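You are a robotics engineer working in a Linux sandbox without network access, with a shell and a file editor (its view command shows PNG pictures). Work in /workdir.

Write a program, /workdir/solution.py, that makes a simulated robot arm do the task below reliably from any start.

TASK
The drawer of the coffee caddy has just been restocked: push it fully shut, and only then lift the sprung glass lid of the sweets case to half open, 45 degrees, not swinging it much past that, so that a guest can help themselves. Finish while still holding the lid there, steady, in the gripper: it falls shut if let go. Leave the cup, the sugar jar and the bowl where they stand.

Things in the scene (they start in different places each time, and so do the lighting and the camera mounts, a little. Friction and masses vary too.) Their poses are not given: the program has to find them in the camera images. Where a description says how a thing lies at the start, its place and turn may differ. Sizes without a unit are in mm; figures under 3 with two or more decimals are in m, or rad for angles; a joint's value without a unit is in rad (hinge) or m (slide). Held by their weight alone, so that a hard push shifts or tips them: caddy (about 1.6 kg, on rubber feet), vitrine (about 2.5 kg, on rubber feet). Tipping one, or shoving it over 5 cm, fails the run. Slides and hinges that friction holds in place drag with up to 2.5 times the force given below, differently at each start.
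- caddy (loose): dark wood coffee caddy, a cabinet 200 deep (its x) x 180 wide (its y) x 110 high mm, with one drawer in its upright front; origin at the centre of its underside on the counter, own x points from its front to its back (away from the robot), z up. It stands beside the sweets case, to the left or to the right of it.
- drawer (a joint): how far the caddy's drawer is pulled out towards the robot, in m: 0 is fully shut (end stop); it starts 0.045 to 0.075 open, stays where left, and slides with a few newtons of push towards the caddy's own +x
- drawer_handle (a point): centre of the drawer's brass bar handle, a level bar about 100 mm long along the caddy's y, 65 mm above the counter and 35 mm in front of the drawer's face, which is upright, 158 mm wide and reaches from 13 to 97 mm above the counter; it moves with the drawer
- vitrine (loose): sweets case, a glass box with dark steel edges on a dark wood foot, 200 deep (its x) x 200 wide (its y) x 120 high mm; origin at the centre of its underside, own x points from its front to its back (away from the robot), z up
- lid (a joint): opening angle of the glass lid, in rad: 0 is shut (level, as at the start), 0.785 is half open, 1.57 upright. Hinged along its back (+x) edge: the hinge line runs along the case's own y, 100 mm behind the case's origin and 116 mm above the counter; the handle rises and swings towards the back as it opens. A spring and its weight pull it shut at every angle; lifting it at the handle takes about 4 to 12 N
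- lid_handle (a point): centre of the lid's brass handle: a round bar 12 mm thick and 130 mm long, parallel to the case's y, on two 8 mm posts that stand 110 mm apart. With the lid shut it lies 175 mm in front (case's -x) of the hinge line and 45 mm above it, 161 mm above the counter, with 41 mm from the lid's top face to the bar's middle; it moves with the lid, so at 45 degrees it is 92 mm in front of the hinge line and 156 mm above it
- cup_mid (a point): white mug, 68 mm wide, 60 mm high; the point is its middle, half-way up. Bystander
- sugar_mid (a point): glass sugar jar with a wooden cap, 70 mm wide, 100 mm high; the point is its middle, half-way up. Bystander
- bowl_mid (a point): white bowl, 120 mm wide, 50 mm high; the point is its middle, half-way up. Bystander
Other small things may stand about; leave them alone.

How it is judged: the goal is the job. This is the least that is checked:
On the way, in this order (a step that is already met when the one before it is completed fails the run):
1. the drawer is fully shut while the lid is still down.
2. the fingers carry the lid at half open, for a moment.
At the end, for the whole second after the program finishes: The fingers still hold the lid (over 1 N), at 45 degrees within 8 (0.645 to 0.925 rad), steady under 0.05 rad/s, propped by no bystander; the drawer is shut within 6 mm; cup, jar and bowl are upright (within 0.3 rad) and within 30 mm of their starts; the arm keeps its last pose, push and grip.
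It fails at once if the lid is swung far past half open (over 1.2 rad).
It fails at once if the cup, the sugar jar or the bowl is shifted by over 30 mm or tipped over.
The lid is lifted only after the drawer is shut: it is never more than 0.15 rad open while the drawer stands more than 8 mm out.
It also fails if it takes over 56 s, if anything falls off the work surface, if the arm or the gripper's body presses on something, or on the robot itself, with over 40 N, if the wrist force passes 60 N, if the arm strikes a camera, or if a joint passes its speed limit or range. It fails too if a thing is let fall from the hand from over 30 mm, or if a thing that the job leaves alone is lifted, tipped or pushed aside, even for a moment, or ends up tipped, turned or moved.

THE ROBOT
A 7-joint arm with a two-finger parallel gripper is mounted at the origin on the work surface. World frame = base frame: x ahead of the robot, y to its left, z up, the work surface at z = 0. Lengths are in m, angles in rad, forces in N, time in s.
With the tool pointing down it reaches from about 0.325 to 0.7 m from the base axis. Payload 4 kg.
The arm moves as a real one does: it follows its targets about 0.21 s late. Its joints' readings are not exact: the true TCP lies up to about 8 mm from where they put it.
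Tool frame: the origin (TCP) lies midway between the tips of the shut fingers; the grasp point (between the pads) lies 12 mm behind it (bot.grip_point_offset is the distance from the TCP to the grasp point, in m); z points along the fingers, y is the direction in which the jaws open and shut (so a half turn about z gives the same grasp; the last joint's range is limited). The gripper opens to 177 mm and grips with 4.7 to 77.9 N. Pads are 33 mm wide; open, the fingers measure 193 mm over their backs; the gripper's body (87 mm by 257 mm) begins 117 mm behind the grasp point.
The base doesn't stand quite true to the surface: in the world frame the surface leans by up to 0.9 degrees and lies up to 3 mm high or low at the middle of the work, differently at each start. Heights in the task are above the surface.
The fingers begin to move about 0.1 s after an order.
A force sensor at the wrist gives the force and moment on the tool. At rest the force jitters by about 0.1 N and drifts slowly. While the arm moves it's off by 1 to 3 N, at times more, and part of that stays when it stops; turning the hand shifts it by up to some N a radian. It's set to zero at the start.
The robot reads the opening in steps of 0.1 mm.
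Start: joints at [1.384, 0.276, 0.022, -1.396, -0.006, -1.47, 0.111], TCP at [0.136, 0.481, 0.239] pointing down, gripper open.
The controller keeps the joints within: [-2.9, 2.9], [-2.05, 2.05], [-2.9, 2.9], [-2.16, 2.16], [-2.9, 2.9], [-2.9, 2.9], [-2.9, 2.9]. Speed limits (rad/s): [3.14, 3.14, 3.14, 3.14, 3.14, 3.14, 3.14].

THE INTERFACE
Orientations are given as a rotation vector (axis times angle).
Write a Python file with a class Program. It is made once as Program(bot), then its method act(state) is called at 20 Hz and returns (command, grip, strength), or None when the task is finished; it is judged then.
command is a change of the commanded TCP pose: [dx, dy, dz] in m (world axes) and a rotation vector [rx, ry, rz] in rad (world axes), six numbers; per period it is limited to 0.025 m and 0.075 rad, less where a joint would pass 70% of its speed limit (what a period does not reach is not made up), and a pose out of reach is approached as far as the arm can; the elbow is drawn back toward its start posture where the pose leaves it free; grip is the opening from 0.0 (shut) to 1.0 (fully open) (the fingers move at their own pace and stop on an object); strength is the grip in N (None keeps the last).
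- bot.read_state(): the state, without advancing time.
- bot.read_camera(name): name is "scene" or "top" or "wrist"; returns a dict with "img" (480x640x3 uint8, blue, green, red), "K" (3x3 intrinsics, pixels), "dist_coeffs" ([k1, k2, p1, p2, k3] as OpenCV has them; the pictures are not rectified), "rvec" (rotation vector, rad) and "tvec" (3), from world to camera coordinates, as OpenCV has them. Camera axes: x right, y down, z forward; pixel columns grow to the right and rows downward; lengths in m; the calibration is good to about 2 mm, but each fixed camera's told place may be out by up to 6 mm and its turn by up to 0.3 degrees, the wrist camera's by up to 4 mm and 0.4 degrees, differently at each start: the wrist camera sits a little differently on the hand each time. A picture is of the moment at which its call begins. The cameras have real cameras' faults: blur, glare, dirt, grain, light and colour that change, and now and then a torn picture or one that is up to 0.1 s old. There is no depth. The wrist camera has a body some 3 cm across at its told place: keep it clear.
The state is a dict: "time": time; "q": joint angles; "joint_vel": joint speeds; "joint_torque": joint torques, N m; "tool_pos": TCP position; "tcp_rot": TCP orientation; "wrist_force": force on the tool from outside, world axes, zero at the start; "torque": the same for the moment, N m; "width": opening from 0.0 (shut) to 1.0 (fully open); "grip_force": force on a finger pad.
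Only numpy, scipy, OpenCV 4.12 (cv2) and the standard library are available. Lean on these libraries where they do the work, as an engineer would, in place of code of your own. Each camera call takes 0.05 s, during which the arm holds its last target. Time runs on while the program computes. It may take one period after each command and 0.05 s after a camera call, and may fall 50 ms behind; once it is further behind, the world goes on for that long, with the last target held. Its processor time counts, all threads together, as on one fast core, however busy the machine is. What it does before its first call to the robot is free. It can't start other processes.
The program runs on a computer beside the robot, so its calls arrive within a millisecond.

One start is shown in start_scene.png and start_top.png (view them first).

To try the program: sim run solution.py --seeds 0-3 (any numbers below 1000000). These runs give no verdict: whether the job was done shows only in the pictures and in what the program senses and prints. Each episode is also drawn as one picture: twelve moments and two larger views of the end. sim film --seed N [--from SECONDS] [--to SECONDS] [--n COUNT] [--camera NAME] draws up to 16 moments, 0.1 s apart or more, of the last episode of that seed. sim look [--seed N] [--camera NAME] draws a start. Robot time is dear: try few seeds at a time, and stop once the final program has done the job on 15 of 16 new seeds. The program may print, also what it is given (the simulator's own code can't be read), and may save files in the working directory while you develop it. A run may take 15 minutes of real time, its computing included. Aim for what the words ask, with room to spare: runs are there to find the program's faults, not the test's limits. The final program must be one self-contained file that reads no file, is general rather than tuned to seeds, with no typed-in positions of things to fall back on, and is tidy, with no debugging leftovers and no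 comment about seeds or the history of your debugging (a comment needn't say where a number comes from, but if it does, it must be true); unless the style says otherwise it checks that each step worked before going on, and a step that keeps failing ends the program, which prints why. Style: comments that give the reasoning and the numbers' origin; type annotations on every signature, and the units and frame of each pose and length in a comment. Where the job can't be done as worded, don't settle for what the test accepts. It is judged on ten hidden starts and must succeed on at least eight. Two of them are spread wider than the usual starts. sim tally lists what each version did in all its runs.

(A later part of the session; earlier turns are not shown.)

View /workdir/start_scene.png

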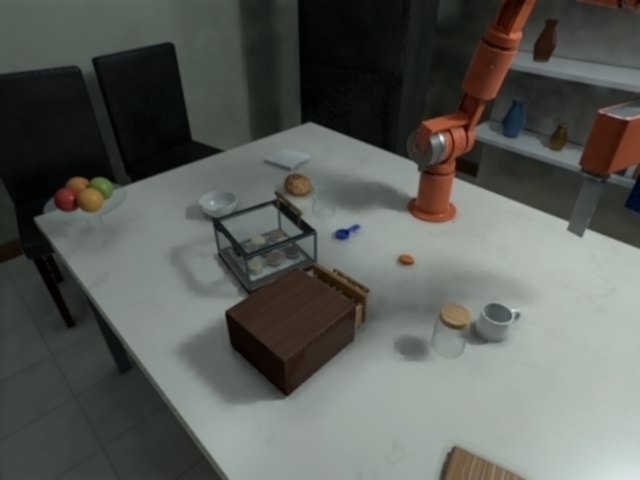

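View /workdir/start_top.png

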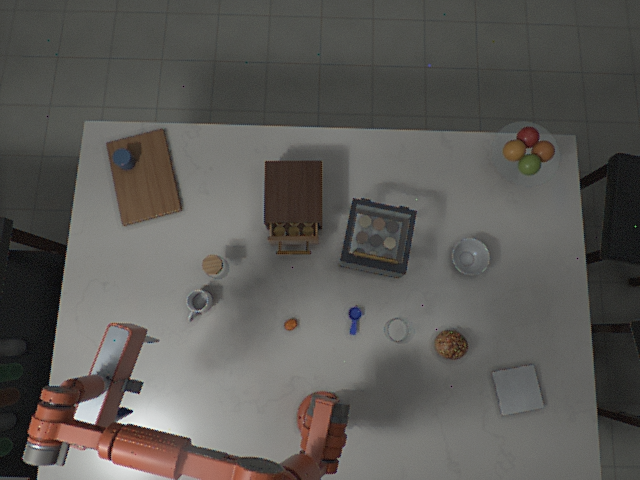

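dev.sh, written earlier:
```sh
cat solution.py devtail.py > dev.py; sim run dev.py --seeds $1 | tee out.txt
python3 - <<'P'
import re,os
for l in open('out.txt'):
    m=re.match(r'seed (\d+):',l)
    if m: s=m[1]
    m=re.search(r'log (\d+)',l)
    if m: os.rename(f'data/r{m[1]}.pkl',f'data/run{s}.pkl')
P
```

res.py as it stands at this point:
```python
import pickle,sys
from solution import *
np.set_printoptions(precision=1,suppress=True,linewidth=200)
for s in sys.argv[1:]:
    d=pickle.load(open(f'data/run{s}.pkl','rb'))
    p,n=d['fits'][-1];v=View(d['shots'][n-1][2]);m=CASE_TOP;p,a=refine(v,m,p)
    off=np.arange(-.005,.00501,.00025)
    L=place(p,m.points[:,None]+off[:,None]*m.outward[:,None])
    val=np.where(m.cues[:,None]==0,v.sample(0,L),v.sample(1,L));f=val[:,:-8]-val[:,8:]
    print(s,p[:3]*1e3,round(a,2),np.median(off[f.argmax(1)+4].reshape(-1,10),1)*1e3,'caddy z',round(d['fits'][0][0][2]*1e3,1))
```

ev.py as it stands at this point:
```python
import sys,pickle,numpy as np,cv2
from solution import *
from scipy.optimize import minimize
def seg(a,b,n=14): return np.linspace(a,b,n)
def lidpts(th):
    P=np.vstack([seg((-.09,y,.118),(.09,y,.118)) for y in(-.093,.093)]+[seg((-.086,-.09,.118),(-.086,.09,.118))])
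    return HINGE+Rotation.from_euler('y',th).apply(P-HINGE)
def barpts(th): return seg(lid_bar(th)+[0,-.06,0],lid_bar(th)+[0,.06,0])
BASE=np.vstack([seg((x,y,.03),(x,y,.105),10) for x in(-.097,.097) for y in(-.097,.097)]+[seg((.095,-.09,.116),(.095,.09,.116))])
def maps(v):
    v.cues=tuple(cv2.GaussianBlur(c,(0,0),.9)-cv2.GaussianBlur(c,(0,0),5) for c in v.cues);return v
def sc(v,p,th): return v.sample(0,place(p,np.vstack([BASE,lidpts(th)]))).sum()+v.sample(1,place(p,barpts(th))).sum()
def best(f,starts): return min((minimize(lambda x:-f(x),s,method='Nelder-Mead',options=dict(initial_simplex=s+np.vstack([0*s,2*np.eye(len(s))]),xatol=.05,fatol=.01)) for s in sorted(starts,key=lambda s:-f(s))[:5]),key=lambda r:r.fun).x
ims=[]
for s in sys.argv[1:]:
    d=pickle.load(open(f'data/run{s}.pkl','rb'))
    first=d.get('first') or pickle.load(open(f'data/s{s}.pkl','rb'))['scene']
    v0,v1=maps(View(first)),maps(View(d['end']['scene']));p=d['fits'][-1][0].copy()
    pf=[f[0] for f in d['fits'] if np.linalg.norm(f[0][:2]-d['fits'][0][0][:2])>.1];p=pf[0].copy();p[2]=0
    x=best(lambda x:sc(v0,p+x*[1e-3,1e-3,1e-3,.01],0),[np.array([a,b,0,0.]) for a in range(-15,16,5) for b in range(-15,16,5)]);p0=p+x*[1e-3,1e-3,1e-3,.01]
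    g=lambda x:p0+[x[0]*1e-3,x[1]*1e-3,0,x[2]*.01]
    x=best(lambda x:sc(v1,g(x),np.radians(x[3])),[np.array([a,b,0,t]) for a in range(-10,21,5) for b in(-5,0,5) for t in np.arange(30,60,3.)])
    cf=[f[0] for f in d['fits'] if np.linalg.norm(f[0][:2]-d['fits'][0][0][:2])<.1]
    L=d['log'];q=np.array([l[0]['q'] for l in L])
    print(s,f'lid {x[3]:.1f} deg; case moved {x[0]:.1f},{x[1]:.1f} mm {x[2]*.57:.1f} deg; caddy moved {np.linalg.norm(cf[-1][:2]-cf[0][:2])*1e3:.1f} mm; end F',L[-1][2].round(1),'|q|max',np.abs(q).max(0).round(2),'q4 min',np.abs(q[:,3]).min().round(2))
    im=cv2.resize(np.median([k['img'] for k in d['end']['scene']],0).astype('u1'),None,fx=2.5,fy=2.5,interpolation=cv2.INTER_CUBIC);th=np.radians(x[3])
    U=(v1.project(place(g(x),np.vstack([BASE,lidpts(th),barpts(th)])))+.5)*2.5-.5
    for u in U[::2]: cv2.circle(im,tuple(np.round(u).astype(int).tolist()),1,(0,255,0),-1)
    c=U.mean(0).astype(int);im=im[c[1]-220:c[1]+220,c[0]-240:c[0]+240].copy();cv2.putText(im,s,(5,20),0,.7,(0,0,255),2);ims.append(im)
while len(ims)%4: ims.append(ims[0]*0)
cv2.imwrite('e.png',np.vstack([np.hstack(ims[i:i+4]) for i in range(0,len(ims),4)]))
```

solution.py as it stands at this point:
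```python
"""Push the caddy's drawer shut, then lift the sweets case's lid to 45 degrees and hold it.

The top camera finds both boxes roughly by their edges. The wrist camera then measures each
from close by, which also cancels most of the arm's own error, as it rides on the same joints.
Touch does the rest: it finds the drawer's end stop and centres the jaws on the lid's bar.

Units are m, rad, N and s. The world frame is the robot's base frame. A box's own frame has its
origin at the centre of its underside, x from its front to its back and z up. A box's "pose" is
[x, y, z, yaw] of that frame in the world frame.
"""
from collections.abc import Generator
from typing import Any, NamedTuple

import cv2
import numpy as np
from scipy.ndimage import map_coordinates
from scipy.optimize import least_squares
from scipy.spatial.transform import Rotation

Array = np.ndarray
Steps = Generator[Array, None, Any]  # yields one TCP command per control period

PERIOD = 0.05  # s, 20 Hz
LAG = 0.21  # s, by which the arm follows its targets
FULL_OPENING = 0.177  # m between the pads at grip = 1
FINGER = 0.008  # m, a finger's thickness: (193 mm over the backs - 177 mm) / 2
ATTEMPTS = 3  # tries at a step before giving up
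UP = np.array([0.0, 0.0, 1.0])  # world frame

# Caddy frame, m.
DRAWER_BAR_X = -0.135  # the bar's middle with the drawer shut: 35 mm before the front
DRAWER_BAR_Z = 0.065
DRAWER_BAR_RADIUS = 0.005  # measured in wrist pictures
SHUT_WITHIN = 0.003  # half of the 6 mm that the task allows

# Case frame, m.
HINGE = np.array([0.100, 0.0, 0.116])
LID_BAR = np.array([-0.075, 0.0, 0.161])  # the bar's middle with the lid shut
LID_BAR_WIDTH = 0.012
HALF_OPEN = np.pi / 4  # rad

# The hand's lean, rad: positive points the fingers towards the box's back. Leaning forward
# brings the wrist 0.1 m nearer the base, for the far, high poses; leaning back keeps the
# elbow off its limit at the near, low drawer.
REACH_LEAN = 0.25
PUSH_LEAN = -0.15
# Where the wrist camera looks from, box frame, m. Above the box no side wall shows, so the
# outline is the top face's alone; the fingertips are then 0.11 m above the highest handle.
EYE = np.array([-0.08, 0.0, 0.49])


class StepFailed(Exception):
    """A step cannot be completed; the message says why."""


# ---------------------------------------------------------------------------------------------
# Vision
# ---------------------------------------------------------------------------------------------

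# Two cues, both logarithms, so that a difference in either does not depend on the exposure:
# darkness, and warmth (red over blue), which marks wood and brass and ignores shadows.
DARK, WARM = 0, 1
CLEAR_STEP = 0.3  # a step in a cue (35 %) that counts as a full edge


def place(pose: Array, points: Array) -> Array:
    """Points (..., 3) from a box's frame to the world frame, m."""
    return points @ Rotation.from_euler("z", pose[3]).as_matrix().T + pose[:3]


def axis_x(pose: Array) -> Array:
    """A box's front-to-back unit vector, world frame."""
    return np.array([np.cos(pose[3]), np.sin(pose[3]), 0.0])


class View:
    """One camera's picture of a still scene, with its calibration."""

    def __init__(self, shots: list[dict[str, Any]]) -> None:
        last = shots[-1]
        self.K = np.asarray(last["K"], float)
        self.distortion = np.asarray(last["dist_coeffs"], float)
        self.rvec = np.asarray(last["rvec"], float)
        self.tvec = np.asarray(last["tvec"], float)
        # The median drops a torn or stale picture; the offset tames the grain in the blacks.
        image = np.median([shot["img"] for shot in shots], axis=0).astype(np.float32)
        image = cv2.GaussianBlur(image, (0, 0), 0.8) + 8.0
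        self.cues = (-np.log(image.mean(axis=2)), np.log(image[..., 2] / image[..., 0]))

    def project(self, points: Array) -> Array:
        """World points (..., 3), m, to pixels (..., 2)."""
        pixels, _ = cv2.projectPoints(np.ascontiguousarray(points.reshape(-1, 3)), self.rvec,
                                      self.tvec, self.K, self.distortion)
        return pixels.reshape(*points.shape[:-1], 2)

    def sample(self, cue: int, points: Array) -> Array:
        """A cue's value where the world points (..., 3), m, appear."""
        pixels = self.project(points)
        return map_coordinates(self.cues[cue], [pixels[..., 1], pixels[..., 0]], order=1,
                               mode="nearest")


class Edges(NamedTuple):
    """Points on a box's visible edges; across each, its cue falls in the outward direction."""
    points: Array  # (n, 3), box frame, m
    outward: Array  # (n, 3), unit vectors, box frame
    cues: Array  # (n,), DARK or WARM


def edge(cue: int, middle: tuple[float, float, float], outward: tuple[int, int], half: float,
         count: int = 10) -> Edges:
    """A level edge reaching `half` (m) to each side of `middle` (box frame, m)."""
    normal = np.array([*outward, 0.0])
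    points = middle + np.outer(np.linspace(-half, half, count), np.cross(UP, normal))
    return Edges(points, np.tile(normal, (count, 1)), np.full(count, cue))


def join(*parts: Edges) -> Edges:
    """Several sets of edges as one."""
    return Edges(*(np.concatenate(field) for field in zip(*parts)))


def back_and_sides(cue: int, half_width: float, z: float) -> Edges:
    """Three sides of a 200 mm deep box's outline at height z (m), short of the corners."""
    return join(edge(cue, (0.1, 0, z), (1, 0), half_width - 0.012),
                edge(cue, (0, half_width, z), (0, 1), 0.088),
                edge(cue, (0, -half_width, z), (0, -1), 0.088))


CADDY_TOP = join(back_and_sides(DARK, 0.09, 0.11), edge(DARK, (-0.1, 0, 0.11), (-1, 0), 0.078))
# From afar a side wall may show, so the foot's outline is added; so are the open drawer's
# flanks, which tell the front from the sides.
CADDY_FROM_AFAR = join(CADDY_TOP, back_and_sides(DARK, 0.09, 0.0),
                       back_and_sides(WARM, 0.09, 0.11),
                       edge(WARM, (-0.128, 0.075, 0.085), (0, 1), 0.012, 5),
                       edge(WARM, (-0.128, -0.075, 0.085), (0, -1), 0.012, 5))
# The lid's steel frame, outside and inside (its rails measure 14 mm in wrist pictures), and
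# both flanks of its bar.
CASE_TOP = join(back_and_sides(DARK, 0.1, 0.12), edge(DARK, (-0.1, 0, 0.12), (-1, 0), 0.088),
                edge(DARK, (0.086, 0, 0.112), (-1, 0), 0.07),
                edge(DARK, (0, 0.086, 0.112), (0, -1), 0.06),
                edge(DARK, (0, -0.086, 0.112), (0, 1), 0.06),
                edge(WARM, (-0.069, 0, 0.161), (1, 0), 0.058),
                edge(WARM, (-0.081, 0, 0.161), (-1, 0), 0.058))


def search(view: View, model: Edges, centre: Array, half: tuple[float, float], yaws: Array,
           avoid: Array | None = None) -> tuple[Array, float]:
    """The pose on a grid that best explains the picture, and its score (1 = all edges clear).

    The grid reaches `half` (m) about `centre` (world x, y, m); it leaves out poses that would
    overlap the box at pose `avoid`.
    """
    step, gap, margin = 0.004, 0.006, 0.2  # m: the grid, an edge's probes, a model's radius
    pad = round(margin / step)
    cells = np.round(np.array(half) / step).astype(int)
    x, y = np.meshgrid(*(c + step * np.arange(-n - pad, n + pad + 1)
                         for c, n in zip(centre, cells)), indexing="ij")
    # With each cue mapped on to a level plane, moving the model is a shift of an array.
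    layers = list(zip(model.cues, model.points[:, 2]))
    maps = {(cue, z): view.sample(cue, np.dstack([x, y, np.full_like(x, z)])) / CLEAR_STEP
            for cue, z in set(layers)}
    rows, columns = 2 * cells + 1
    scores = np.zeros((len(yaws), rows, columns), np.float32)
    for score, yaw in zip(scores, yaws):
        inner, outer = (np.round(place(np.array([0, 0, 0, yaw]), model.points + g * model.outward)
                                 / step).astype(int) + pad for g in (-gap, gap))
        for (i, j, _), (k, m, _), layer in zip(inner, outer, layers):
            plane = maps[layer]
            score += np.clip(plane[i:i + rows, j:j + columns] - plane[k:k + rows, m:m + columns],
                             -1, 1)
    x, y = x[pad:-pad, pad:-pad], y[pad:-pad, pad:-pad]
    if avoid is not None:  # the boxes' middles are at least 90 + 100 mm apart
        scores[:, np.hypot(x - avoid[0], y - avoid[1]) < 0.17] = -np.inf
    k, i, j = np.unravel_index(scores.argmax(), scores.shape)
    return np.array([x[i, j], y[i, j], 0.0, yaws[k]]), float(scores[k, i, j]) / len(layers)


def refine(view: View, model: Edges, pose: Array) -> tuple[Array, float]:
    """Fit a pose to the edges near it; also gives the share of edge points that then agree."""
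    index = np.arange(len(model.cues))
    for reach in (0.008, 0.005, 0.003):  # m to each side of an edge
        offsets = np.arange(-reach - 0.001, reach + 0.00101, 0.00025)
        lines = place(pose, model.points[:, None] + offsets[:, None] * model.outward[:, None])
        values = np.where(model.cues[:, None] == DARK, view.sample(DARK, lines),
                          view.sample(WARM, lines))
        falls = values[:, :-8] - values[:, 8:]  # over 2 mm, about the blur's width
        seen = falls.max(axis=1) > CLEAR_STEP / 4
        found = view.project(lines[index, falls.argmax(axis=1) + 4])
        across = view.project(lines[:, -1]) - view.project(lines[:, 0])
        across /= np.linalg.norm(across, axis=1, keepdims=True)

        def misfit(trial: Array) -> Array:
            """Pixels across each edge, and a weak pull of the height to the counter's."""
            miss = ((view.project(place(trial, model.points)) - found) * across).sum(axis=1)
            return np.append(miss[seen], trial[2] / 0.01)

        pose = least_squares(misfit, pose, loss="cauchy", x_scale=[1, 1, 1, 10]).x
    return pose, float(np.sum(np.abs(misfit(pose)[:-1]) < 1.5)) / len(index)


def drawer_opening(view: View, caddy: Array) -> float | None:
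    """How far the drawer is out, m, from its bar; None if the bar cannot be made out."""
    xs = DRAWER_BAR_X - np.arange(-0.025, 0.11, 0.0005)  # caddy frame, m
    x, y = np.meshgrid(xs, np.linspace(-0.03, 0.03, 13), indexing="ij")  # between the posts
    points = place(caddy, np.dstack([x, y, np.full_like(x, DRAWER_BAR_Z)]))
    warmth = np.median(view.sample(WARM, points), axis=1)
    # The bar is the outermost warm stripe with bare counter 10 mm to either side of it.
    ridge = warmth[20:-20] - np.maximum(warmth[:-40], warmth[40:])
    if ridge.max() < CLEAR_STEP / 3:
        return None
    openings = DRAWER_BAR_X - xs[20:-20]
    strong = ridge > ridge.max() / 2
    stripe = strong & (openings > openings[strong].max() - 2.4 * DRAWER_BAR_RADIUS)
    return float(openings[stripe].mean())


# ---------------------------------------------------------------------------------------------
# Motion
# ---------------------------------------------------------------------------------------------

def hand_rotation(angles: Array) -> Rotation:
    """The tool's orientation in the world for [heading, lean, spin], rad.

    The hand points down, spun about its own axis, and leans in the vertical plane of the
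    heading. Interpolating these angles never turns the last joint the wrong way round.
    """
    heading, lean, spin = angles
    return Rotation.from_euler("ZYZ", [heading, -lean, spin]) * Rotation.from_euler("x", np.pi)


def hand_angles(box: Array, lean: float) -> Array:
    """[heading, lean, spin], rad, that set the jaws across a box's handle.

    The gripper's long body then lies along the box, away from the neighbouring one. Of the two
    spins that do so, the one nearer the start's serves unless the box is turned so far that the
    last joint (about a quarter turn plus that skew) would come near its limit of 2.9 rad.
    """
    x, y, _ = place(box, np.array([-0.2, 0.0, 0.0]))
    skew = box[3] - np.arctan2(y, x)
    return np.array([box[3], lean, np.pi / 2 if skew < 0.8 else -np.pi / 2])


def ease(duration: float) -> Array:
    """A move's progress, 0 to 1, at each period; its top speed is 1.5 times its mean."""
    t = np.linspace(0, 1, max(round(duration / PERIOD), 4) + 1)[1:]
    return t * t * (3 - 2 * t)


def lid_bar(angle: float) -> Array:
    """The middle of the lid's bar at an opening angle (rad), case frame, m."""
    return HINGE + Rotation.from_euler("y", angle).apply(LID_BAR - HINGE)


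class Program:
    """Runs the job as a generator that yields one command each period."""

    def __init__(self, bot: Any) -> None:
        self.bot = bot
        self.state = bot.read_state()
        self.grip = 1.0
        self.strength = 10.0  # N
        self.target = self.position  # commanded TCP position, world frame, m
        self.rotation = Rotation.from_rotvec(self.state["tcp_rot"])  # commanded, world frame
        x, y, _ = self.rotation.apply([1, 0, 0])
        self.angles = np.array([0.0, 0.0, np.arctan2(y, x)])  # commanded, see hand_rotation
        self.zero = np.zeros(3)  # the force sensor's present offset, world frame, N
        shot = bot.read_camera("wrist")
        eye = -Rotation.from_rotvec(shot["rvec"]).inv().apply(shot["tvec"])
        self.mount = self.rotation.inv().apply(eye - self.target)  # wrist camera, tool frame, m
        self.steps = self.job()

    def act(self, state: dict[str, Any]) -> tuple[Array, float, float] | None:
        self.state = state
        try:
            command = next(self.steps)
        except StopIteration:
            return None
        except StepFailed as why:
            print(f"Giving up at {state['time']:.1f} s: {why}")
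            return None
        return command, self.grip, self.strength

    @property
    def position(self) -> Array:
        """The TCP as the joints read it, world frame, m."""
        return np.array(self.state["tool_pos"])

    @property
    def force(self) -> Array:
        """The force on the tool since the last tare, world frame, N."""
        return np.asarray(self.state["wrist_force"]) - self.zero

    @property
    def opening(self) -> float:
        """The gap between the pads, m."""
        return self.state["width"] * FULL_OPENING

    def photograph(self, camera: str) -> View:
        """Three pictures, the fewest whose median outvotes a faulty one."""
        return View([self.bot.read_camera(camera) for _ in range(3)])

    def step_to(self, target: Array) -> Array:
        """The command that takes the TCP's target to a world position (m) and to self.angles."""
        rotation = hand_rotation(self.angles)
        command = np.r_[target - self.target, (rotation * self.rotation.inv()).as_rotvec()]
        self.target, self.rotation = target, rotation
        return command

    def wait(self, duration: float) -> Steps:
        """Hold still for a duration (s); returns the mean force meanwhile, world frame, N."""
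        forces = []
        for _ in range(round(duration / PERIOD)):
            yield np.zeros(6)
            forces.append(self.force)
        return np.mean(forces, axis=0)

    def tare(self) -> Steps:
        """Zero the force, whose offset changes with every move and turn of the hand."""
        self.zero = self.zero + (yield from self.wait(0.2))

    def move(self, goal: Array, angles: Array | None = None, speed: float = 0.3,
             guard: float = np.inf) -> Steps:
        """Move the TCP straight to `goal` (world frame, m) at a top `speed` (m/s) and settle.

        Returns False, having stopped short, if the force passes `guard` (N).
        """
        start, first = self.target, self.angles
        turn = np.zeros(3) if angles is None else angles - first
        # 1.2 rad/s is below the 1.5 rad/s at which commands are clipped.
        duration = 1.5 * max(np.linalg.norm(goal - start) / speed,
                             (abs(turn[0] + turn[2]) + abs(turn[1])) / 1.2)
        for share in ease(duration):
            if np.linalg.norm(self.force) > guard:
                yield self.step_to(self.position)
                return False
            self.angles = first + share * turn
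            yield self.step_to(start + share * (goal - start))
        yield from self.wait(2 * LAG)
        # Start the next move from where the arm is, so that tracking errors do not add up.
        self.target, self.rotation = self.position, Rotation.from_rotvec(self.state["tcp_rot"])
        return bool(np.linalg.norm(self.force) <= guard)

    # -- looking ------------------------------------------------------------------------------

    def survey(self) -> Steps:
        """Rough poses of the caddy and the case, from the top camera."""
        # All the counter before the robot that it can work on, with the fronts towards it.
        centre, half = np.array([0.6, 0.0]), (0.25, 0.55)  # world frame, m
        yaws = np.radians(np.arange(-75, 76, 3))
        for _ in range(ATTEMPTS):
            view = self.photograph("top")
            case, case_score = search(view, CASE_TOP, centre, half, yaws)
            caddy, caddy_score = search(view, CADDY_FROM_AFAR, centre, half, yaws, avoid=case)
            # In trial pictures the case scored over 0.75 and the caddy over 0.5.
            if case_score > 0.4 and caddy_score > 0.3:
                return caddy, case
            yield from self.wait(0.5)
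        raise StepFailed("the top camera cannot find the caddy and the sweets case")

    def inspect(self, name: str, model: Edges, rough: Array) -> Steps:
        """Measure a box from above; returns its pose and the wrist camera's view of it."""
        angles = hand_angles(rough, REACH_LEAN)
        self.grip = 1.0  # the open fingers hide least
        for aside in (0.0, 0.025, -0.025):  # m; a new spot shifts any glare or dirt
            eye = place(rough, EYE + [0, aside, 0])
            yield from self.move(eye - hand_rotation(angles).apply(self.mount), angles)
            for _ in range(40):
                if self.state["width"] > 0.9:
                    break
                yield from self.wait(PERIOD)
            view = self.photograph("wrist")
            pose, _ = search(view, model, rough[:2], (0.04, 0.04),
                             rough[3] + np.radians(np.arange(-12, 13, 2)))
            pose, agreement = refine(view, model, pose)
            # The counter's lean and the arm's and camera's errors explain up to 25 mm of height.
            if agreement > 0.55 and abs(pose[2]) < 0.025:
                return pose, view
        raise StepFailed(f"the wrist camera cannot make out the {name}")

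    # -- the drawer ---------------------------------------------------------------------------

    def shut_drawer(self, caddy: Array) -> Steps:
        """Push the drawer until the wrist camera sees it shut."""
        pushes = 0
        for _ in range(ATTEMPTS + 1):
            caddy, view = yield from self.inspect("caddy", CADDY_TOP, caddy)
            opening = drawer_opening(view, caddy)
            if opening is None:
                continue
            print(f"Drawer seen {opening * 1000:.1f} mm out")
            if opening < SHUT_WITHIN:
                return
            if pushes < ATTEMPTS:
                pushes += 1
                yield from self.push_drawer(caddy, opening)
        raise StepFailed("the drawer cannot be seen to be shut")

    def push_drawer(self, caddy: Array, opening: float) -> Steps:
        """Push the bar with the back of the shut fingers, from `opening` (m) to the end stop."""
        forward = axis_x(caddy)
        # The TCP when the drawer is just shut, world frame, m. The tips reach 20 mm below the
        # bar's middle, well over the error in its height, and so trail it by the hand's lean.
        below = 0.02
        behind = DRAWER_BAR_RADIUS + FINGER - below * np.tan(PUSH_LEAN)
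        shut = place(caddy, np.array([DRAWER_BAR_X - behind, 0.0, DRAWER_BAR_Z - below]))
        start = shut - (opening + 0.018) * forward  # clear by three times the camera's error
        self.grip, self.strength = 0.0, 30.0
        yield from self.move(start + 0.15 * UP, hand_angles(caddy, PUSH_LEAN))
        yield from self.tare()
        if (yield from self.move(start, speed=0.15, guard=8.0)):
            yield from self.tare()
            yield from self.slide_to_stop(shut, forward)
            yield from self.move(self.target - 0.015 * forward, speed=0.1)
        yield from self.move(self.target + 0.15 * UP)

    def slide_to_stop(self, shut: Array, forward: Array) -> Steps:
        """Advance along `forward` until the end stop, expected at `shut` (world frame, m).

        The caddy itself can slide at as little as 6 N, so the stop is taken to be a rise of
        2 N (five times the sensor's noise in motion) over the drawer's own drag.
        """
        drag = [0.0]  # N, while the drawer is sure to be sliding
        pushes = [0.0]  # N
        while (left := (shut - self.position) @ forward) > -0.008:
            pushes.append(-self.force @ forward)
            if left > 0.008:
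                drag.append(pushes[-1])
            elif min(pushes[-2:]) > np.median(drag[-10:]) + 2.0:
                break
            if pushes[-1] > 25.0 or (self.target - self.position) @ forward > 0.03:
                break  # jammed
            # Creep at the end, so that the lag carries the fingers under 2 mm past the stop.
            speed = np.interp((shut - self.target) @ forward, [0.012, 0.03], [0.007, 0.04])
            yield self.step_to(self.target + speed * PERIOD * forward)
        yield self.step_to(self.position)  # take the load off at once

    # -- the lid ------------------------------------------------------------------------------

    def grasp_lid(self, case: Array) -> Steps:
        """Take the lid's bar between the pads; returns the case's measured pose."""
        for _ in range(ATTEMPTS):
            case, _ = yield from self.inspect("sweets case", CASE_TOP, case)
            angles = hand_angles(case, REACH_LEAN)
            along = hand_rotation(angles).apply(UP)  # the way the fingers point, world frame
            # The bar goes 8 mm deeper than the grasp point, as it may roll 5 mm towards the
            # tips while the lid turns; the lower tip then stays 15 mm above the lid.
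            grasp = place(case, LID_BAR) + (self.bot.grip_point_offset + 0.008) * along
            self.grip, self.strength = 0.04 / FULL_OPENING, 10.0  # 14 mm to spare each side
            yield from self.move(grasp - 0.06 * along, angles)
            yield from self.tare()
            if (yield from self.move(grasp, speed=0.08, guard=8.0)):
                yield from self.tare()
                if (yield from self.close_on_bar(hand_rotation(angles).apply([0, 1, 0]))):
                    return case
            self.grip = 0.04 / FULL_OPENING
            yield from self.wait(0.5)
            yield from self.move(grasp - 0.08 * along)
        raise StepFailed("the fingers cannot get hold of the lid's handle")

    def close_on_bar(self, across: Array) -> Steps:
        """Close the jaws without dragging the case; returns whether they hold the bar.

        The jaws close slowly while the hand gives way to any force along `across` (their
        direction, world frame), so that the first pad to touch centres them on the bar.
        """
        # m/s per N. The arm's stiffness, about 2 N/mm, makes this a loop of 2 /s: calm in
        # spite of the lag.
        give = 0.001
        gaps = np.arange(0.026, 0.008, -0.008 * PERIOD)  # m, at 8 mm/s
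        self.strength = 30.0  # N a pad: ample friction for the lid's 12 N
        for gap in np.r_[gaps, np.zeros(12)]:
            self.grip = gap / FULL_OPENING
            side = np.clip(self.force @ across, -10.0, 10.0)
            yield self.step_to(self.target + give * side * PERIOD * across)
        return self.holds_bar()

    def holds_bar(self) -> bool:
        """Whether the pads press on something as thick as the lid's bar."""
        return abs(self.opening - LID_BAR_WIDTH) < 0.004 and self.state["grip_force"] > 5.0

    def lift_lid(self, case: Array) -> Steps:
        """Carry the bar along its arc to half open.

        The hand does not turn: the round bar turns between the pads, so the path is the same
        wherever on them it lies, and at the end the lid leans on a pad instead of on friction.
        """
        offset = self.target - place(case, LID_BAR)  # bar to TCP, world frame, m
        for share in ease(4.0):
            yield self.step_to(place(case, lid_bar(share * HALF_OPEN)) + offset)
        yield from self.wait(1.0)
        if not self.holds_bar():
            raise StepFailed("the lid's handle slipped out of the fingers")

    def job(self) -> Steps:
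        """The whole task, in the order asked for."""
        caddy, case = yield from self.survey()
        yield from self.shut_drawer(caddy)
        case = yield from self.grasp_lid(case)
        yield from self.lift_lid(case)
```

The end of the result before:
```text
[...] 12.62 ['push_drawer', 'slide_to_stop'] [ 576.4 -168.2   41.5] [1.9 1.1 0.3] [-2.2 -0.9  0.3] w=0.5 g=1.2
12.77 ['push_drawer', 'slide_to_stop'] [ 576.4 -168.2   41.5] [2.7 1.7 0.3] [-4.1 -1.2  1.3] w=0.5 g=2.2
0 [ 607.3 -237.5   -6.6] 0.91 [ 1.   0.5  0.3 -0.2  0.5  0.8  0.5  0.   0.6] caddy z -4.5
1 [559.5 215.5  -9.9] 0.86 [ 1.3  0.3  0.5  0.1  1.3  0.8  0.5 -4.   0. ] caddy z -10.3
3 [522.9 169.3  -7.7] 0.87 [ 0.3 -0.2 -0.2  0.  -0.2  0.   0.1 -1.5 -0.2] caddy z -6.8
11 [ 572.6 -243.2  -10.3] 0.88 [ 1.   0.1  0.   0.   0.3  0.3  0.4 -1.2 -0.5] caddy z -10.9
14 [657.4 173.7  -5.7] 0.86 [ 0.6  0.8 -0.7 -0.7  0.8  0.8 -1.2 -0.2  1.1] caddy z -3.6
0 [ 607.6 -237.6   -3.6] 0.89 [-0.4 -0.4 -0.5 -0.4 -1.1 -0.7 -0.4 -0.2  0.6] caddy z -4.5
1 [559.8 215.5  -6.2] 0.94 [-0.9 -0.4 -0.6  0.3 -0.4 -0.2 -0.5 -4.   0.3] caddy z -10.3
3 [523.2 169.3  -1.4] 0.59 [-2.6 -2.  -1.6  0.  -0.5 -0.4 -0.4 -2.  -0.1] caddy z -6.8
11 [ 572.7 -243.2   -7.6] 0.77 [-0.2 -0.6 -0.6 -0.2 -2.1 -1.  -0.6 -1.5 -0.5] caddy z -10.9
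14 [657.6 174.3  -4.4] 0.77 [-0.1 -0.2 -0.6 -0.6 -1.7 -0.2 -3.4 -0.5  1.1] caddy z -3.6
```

```bash
cd /workdir; sed -i 's/(0.086, 0, 0.112)/(0.086, 0, 0.12)/; s/0.086, 0.112)/0.086, 0.12)/' solution.py; python3 - <<'E'
s=open('solution.py').read()
s=s.replace('''

def search(view''','''# The lid's edges that run along its hinge, as the wrist camera sees them during the hold: the
# front rail (whose underside, 8 mm down, is then its outline) and the back rail.
LID_RAILS = join(edge(DARK, (-0.1, 0, 0.112), (-1, 0), 0.09, 19),
                 edge(DARK, (-0.072, 0, 0.12), (1, 0), 0.08, 19),
                 edge(DARK, (0.086, 0, 0.12), (-1, 0), 0.08, 19),
                 edge(DARK, (0.1, 0, 0.12), (1, 0), 0.09, 19))


def search(view''',1)
s=s.replace('''

# ---------------------------------------------------------------------------------------------
# Motion''','''

def swing(points: Array, angle: float) -> Array:
    """Points of the shut lid (..., 3) with the lid open by `angle` (rad); case frame, m."""
    return HINGE + (points - HINGE) @ Rotation.from_euler("y", angle).as_matrix().T


def lid_angle(view: View, case: Array) -> tuple[float, float, float]:
    """The held lid's angle (rad), how far the case has slid back (m), and the fit's score."""
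    angles = HALF_OPEN + np.radians(np.arange(-20, 20, 0.25))
    slides = np.arange(-0.02, 0.03, 0.001)
    probes = LID_RAILS.points + np.array([-0.003, 0.003])[:, None, None] * LID_RAILS.outward
    scores = np.zeros((len(angles), len(slides)))
    for row, angle in zip(scores, angles):
        points = place(case, swing(probes, angle)) + slides[:, None, None, None] * axis_x(case)
        darkness = view.sample(DARK, points)
        row[:] = np.tanh((darkness[:, 0] - darkness[:, 1]) / CLEAR_STEP).mean(axis=1)
    i, j = np.unravel_index(scores.argmax(), scores.shape)
    return float(angles[i]), float(slides[j]), float(scores[i, j])


# ---------------------------------------------------------------------------------------------
# Motion''',1)
open('solution.py','w').write(s)
E
cat > la.py <<'E'
import pickle,sys,time
from solution import *
ims=[]
for s in sys.argv[1:]:
    d=pickle.load(open(f'data/run{s}.pkl','rb'));p=d['fits'][-1][0];v=View(d['end']['wrist']);t=time.time()
    a,sl,sc=lid_angle(v,p);print(s,round(np.degrees(a),1),round(sl*1e3),round(sc,2),round(time.time()-t,2))
    im=cv2.resize((255*(d['end']['wrist'][0]['img']/255)**.6).astype('u1'),None,fx=2,fy=2)
    for u in v.project(place(p,swing(np.vstack([LID_RAILS.points,LID_BAR+[[0,.065,0],[0,.04,0]]]),a))+sl*axis_x(p)): cv2.circle(im,tuple(np.round(u*2+.5).astype(int).tolist()),2,(0,255,0),-1)
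    ims.append(im[120:760,420:900])
while len(ims)%4: ims.append(ims[0]*0)
cv2.imwrite('m.png',np.vstack([np.hstack(ims[i:i+4]) for i in range(0,len(ims),4)]))
E
python3 la.py 0 1 3 11 14
```

View /workdir/m.png

```text
0 45.0 -1 0.71 0.2
1 45.5 2 0.63 0.22
3 43.8 2 0.74 0.23
11 41.2 8 0.76 0.21
14 45.0 1 0.76 0.23
```

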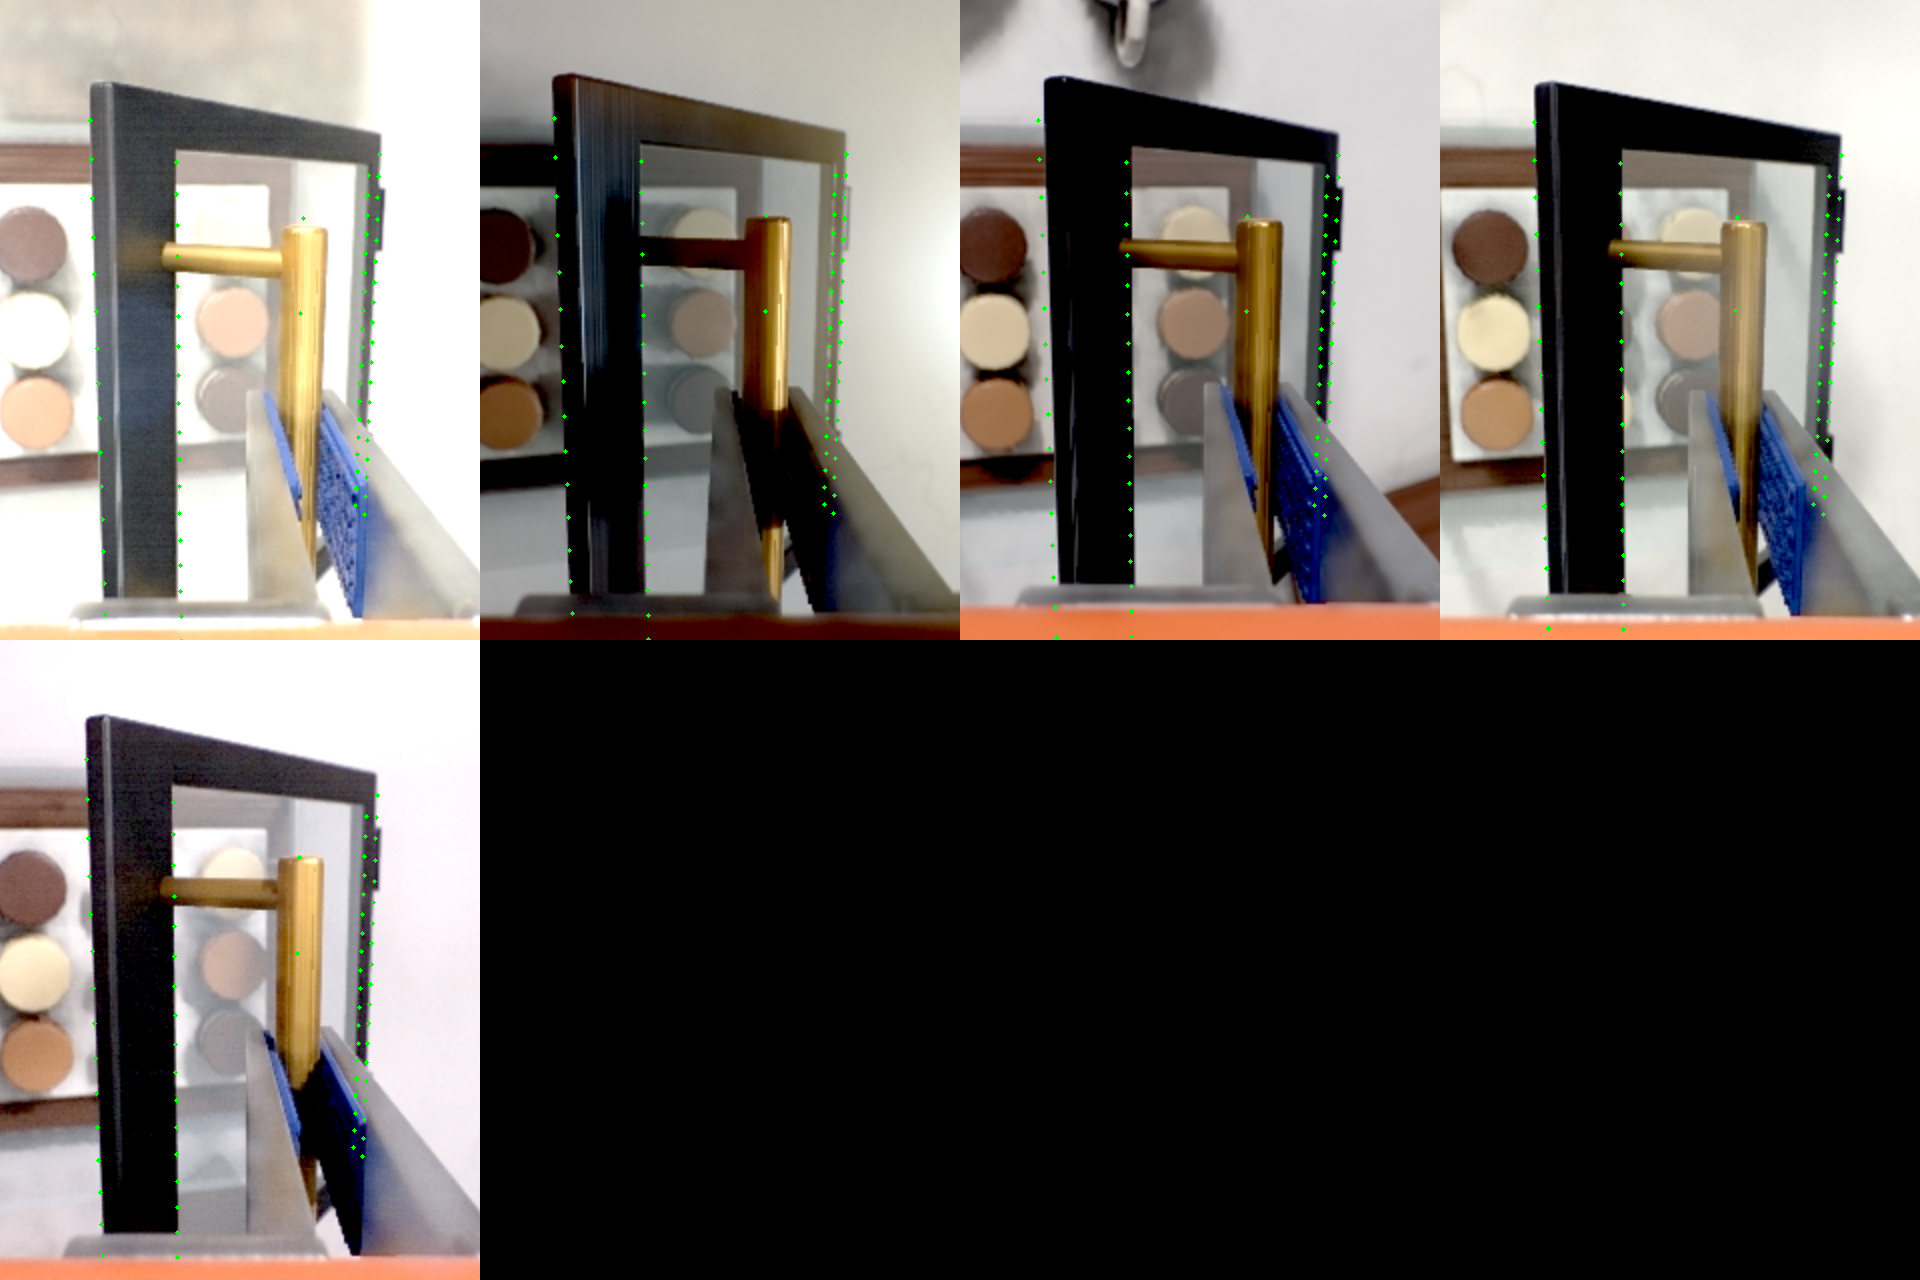

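```bash
cd /workdir; python3 - <<'E'
s=open('solution.py').read()
s=s.replace("np.array([-0.003, 0.003])","np.array([-0.002, 0.002])")
s=s.replace('''def lid_bar(angle: float) -> Array:
    """The middle of the lid's bar at an opening angle (rad), case frame, m."""
    return HINGE + Rotation.from_euler("y", angle).apply(LID_BAR - HINGE)


''','')
s=s.replace("SHUT_WITHIN = 0.003  # half of the 6 mm that the task allows","SHUT_WITHIN = 0.004  # twice the most that a drawer at its stop appears to be out")
s=s.replace("HALF_OPEN = np.pi / 4  # rad\n","HALF_OPEN = np.pi / 4  # rad\n")
s=s.replace('''def lid_angle(view: View, case: Array) -> tuple[float, float, float]:
    """The held lid's angle (rad), how far the case has slid back (m), and the fit's score."""
    angles = HALF_OPEN + np.radians(np.arange(-20, 20, 0.25))
    slides = np.arange(-0.02, 0.03, 0.001)
''','''def lid_angle(view: View, case: Array) -> float | None:
    """The held lid's angle, rad; None if its rails cannot be made out."""
    angles = HALF_OPEN + np.radians(np.arange(-20, 20, 0.25))
    slides = np.arange(-0.02, 0.03, 0.001)  # m: the lift may have slid the case along its x
''')
s=s.replace('''    i, j = np.unravel_index(scores.argmax(), scores.shape)
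    return float(angles[i]), float(slides[j]), float(scores[i, j])
''','''    # The fingers and the gripper's body hide part of the rails: a true fit scores about 0.7.
    return float(angles[scores.max(axis=1).argmax()]) if scores.max() > 0.45 else None
''')
a=s.index('    def shut_drawer');b=s.index('    # -- the lid')
s=s[:a]+'''    def shut_drawer(self, caddy: Array) -> Steps:
        """Push the drawer until the wrist camera sees it shut."""
        # The rise in force (N) that marks the end stop, for each push. The caddy itself can
        # slide at 6 N, so the first is just five times the sensor's noise in motion. A later
        # push may be too short to learn the drawer's drag, and so has to exceed that as well.
        rises = [2.0, 7.0, 10.0]
        misses = 0
        while misses < ATTEMPTS:
            caddy, view = yield from self.inspect("caddy", CADDY_TOP, caddy, misses)
            opening = drawer_opening(view, caddy)
            if opening is None:
                misses += 1
                continue
            print(f"Drawer seen {opening * 1000:.1f} mm out")
            if opening < SHUT_WITHIN:
                return
            if not rises:
                raise StepFailed("the drawer will not shut")
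            yield from self.push_drawer(caddy, opening, rises.pop(0))
        raise StepFailed("the wrist camera cannot make out the drawer's handle")

    def push_drawer(self, caddy: Array, opening: float, rise: float) -> Steps:
        """Push the bar with the back of the shut fingers, from `opening` (m) to the end stop."""
        # Sinking a little as they go, the fingers rub the bar downwards, which presses the
        # caddy on to its feet.
        forward = axis_x(caddy) - 0.08 * UP  # world frame
        # The TCP when the drawer is just shut, world frame, m. The tips reach well below the
        # bar's middle, to cover the error in its height, and so trail it by the hand's lean.
        below = 0.023
        behind = DRAWER_BAR_RADIUS + FINGER - below * np.tan(PUSH_LEAN)
        shut = place(caddy, np.array([DRAWER_BAR_X - behind, 0.0, DRAWER_BAR_Z - below]))
        start = shut - (opening + 0.015) * forward  # the camera's mount explains up to 7 mm
        self.grip, self.strength = 0.0, 30.0
        yield from self.move(start + 0.15 * UP, hand_angles(caddy, PUSH_LEAN))
        yield from self.tare()
        if (yield from self.move(start, speed=0.15, guard=BUMP)):
            yield from self.tare()
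            yield from self.slide_to_stop(shut, forward, rise)
            yield from self.move(self.target - 0.015 * forward, speed=0.1)
        yield from self.move(self.target + 0.15 * UP)

    def slide_to_stop(self, shut: Array, forward: Array, rise: float) -> Steps:
        """Advance along `forward` until the force exceeds the drawer's drag by `rise` (N).

        The stop is expected at `shut` (world frame, m) and felt for 8 mm to either side of it.
        """
        drag = [0.0]  # N, while the drawer is sure to be short of its stop
        pushes = [0.0]  # N
        while (left := (shut - self.position) @ forward) > -0.008:
            pushes.append(-self.force @ forward)
            if left > 0.008:
                drag.append(pushes[-1])
            elif min(pushes[-2:]) > np.median(drag[-10:]) + rise:
                break
            if pushes[-1] > OVERLOAD or (self.target - self.position) @ forward > 0.03:
                break  # jammed
            # Creep at the end, so that the lag carries the fingers under 2 mm past the stop.
            speed = np.interp((shut - self.target) @ forward, [0.012, 0.03], [0.007, 0.04])
            yield self.step_to(self.target + speed * PERIOD * forward)
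        yield self.step_to(self.position)  # take the load off at once

'''+s[b:]
s=s.replace('''def inspect(self, name: str, model: Edges, rough: Array) -> Steps:
        """Measure a box from above; returns its pose and the wrist camera's view of it."""''','''def inspect(self, name: str, model: Edges, rough: Array, first_spot: int) -> Steps:
        """Measure a box from above; returns its pose and the wrist camera's view of it.

        Each try looks from another spot, which shifts any glare or dirt across the box.
        """''')
s=s.replace("for aside in (0.0, 0.025, -0.025):  # m; a new spot shifts any glare or dirt","for aside in np.roll([0.0, 0.025, -0.025], -first_spot):  # m along the box's y")
s=s.replace("UP = np.array","BUMP = 8.0  # N: a contact, as opposed to the force sensor's error in motion\nOVERLOAD = 25.0  # N: twice what the drawer or the lid should take\nUP = np.array",1)
a=s.index('    def grasp_lid');b=s.index('    def close_on_bar')
s=s[:a]+'''    def open_lid(self, case: Array) -> Steps:
        """Grasp the lid's bar and lift it to half open, starting afresh if either goes wrong."""
        for attempt in range(ATTEMPTS):
            case, _ = yield from self.inspect("sweets case", CASE_TOP, case, attempt)
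            if (yield from self.grasp_lid(case)) and (yield from self.lift_lid(case)):
                return
            self.grip = BAR_CLEARANCE / FULL_OPENING
            yield from self.wait(0.5)
            yield from self.move(self.target - 0.07 * self.rotation.apply(UP))
        raise StepFailed("the fingers cannot get and keep hold of the lid's handle")

    def grasp_lid(self, case: Array) -> Steps:
        """Take the lid's bar between the pads; returns whether they hold it."""
        angles = hand_angles(case, REACH_LEAN)
        _, across, along = hand_rotation(angles).as_matrix().T  # jaws and fingers, world frame
        # The bar goes 7 mm deeper than the grasp point, as it rolls towards the tips while the
        # lid turns; the lower tip then stays 15 mm above the lid.
        grasp = place(case, LID_BAR) + (self.bot.grip_point_offset + 0.007) * along
        self.grip = BAR_CLEARANCE / FULL_OPENING
        yield from self.move(grasp - 0.06 * along, angles)
        yield from self.tare()
        if not (yield from self.move(grasp, speed=0.08, guard=BUMP)):
            return False
        yield from self.tare()
        return (yield from self.close_on_bar(across))

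'''+s[b:]
s=s.replace("LID_BAR_WIDTH = 0.012\n","LID_BAR_WIDTH = 0.012\nBAR_CLEARANCE = 0.04  # the jaws' gap on the way to the bar: 14 mm to spare on each side\n")
a=s.index('    def lift_lid')
s=s[:a]+'''    def lift_lid(self, case: Array) -> Steps:
        """Lift the lid until the camera sees it half open; returns whether it is still held."""
        aim = HALF_OPEN  # rad, along the hand's arc
        if not (yield from self.follow_arc(case, 0.0, aim, 4.0)):
            return False
        for trims_left in reversed(range(ATTEMPTS)):
            yield from self.wait(0.8)
            if not self.holds_bar():
                return False
            angle = lid_angle(self.photograph("wrist"), case)
            if angle is None:
                continue
            print(f"Lid seen {np.degrees(angle):.1f} degrees open")
            if abs(angle - HALF_OPEN) < np.radians(1.5):  # the camera's error is about 1 degree
                return True
            if not trims_left:
                raise StepFailed("the lid is held, but does not settle at half open")
            # Small trims, so that a misread picture cannot swing the lid far.
            trim = np.clip(HALF_OPEN - angle, -0.06, 0.06)
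            if not (yield from self.follow_arc(case, aim, aim + trim, 0.8)):
                return False
            aim += trim
        raise StepFailed("the lid is held, but the wrist camera cannot confirm its angle")

    def follow_arc(self, case: Array, first: float, last: float, duration: float) -> Steps:
        """Carry the bar from one lid angle to another (rad); returns whether it is still held.

        The hand does not turn: the round bar turns between the pads, so the path is the same
        wherever on them it lies, and at the end the lid leans on a pad instead of on friction.
        """
        along = self.rotation.apply(UP)  # the way the fingers point, world frame

        def arc(angle: float) -> Array:
            """The hand's path but for a constant, world frame, m; allows for the bar's roll."""
            return place(case, swing(LID_BAR, angle)) - angle * LID_BAR_WIDTH / 2 * along

        offset = self.target - arc(first)
        for angle in first + (last - first) * ease(duration):
            if not self.holds_bar():
                return False
            if np.linalg.norm(self.force) > OVERLOAD:
                raise StepFailed("the lid is stuck")
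            yield self.step_to(arc(angle) + offset)
        return True

    def job(self) -> Steps:
        """The whole task, in the order asked for."""
        caddy, case = yield from self.survey()
        yield from self.shut_drawer(caddy)
        yield from self.open_lid(case)
        yield from self.wait(0.5)  # at rest before the program ends
'''
open('solution.py','w').write(s)
e=open('ev.py').read().replace("def barpts","def lid_bar(t): return swing(LID_BAR,t)\ndef barpts");open('ev.py','w').write(e)
E
cat > push.py <<'E'
import sys,pickle
from solution import *
for s in sys.argv[1:]:
    d=pickle.load(open(f'data/run{s}.pkl','rb'));c=d['fits'][0][0];f=axis_x(c)
    L=[l for l in d['log'] if 'slide_to_stop' in l[3]];F=np.array([l[2] for l in L]);n=len(L)
    left=(place(c,np.array([-.135-.0165,0,0]))-L[-1][0]['tool_pos'])@f
    A=[l for l in d['log'] if 'follow_arc' in l[3]];G=np.array([l[2] for l in A]);C=np.array([l[2] for l in d['log'] if 'close_on_bar' in l[3]])
    print(s,f'drag {np.median(-F[n//3:-10]@f):.1f} down {np.median(F[n//3:-10,2]):.1f} peak {(-F@f).max():.1f} left at stop {left*1e3:.1f} | close peak {np.linalg.norm(C,axis=1).max():.1f} lift peak {np.linalg.norm(G,axis=1).max():.1f} endvel',np.abs(d['log'][-1][0]['joint_vel']).max().round(4))
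E
bash dev.sh 11,2,9,13; python3 ev.py 11 2 9 13; python3 push.py 11 2 9 13
```

View /workdir/e.png

```text
seed 11: ran (31.06 s, 0.61 s of it while the program computed)
  peaks (forces smoothed over 0.04 s; joint_speed as a share of its limit): {'wrist_N': 11.01, 'joint_speed': 0.28}
  printed:
      fit [ 0.5984  0.1698 -0.0109  0.1439] 0.85
    Drawer seen 64.5 mm out
      fit [ 0.5981  0.1703 -0.0107  0.1442] 0.97
    Drawer seen 0.3 mm out
      fit [ 0.5729 -0.2434 -0.0104 -0.5881] 0.86
    Lid seen 43.8 degrees open
      log 3189224
seed 2: ran (30.64 s, 0.69 s of it while the program computed)
  peaks (forces smoothed over 0.04 s; joint_speed as a share of its limit): {'wrist_N': 17.58, 'joint_speed': 0.39}
  printed:
      fit [ 0.5666  0.1311 -0.0066 -0.3961] 0.93
    Drawer seen 66.5 mm out
      fit [ 0.5665  0.1307 -0.0058 -0.3973] 1.0
    Drawer seen 1.0 mm out
      fit [ 0.6105 -0.1438 -0.0085  0.1131] 0.91
    Lid seen 46.2 degrees open
      log 3220903
seed 9: ran (33.98 s, 0.78 s of it while the program computed)
  peaks (forces smoothed over 0.04 s; joint_speed as a share of its limit): {'wrist_N': 18.29, 'joint_speed': 0.31}
  printed:
      fit [ 0.6346 -0.0893 -0.0023  0.1281] 0.47
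      fit [ 0.6385 -0.0998 -0.0101  0.132 ] 0.78
    Drawer seen 62.3 mm out
      fit [ 0.6381 -0.0994 -0.0075  0.1252] 0.88
    Drawer seen 1.5 mm out
      fit [ 0.6361  0.1284 -0.0082  0.1393] 0.91
    Lid seen 48.0 degrees open
    Lid seen 45.0 degrees open
      log 3281190
seed 13: ran (34.54 s, 0.74 s of it while the program computed)
  peaks (forces smoothed over 0.04 s; joint_speed as a share of its limit): {'wrist_N': 17.43, 'joint_speed': 0.25}
  printed:
      fit [ 0.671  -0.1258 -0.0066 -0.2724] 1.0
    Drawer seen 76.5 mm out
      fit [ 0.6714 -0.1259 -0.0066 -0.2728] 1.0
    Drawer seen 1.3 mm out
      fit [ 0.6229  0.2553 -0.0049 -0.2224] 0.82
    Lid seen 47.8 degrees open
    Lid seen 46.0 degrees open
      log 3280913
seed 2 drawn, picture: /workdir/pics/film_27_2.png
seed 9 drawn, picture: /workdir/pics/film_27_9.png
seed 11 drawn, picture: /workdir/pics/film_27_11.png
seed 13 drawn, picture: /workdir/pics/film_27_13.png
4 run
11 lid 43.3 deg; case moved -1.4,-2.2 mm -1.1 deg; caddy moved 0.6 mm; end F [-6.5  3.3 -1.8] |q|max [1.38 0.5  0.24 1.87 0.08 1.47 1.51] q4 min 1.28
2 lid 46.3 deg; case moved -6.8,-6.1 mm -0.1 deg; caddy moved 0.4 mm; end F [  1.6   2.2 -16.8] |q|max [1.39 0.46 0.31 1.86 0.16 1.47 2.  ] q4 min 1.07
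9 lid 45.2 deg; case moved -10.2,-6.8 mm -0.3 deg; caddy moved 10.7 mm; end F [  3.2  -0.8 -16.7] |q|max [1.39 0.55 0.4  1.79 0.19 1.49 2.01] q4 min 0.99
13 lid 46.0 deg; case moved -12.2,-0.6 mm 0.1 deg; caddy moved 0.3 mm; end F [  2.1  -2.4 -15.4] |q|max [1.39 0.6  0.4  1.73 0.24 1.54 1.57] q4 min 1.0
11 drag 2.3 down 3.4 peak 5.5 left at stop 5.1 | close peak 4.7 lift peak 11.3 endvel 0.0065
2 drag 2.2 down 2.7 peak 5.0 left at stop 4.7 | close peak 1.6 lift peak 17.5 endvel 0.0036
9 drag 2.2 down 3.9 peak 5.0 left at stop 2.5 | close peak 2.9 lift peak 18.9 endvel 0.0021
13 drag 3.8 down 6.0 peak 6.4 left at stop 4.9 | close peak 1.8 lift peak 18.0 endvel 0.001
```

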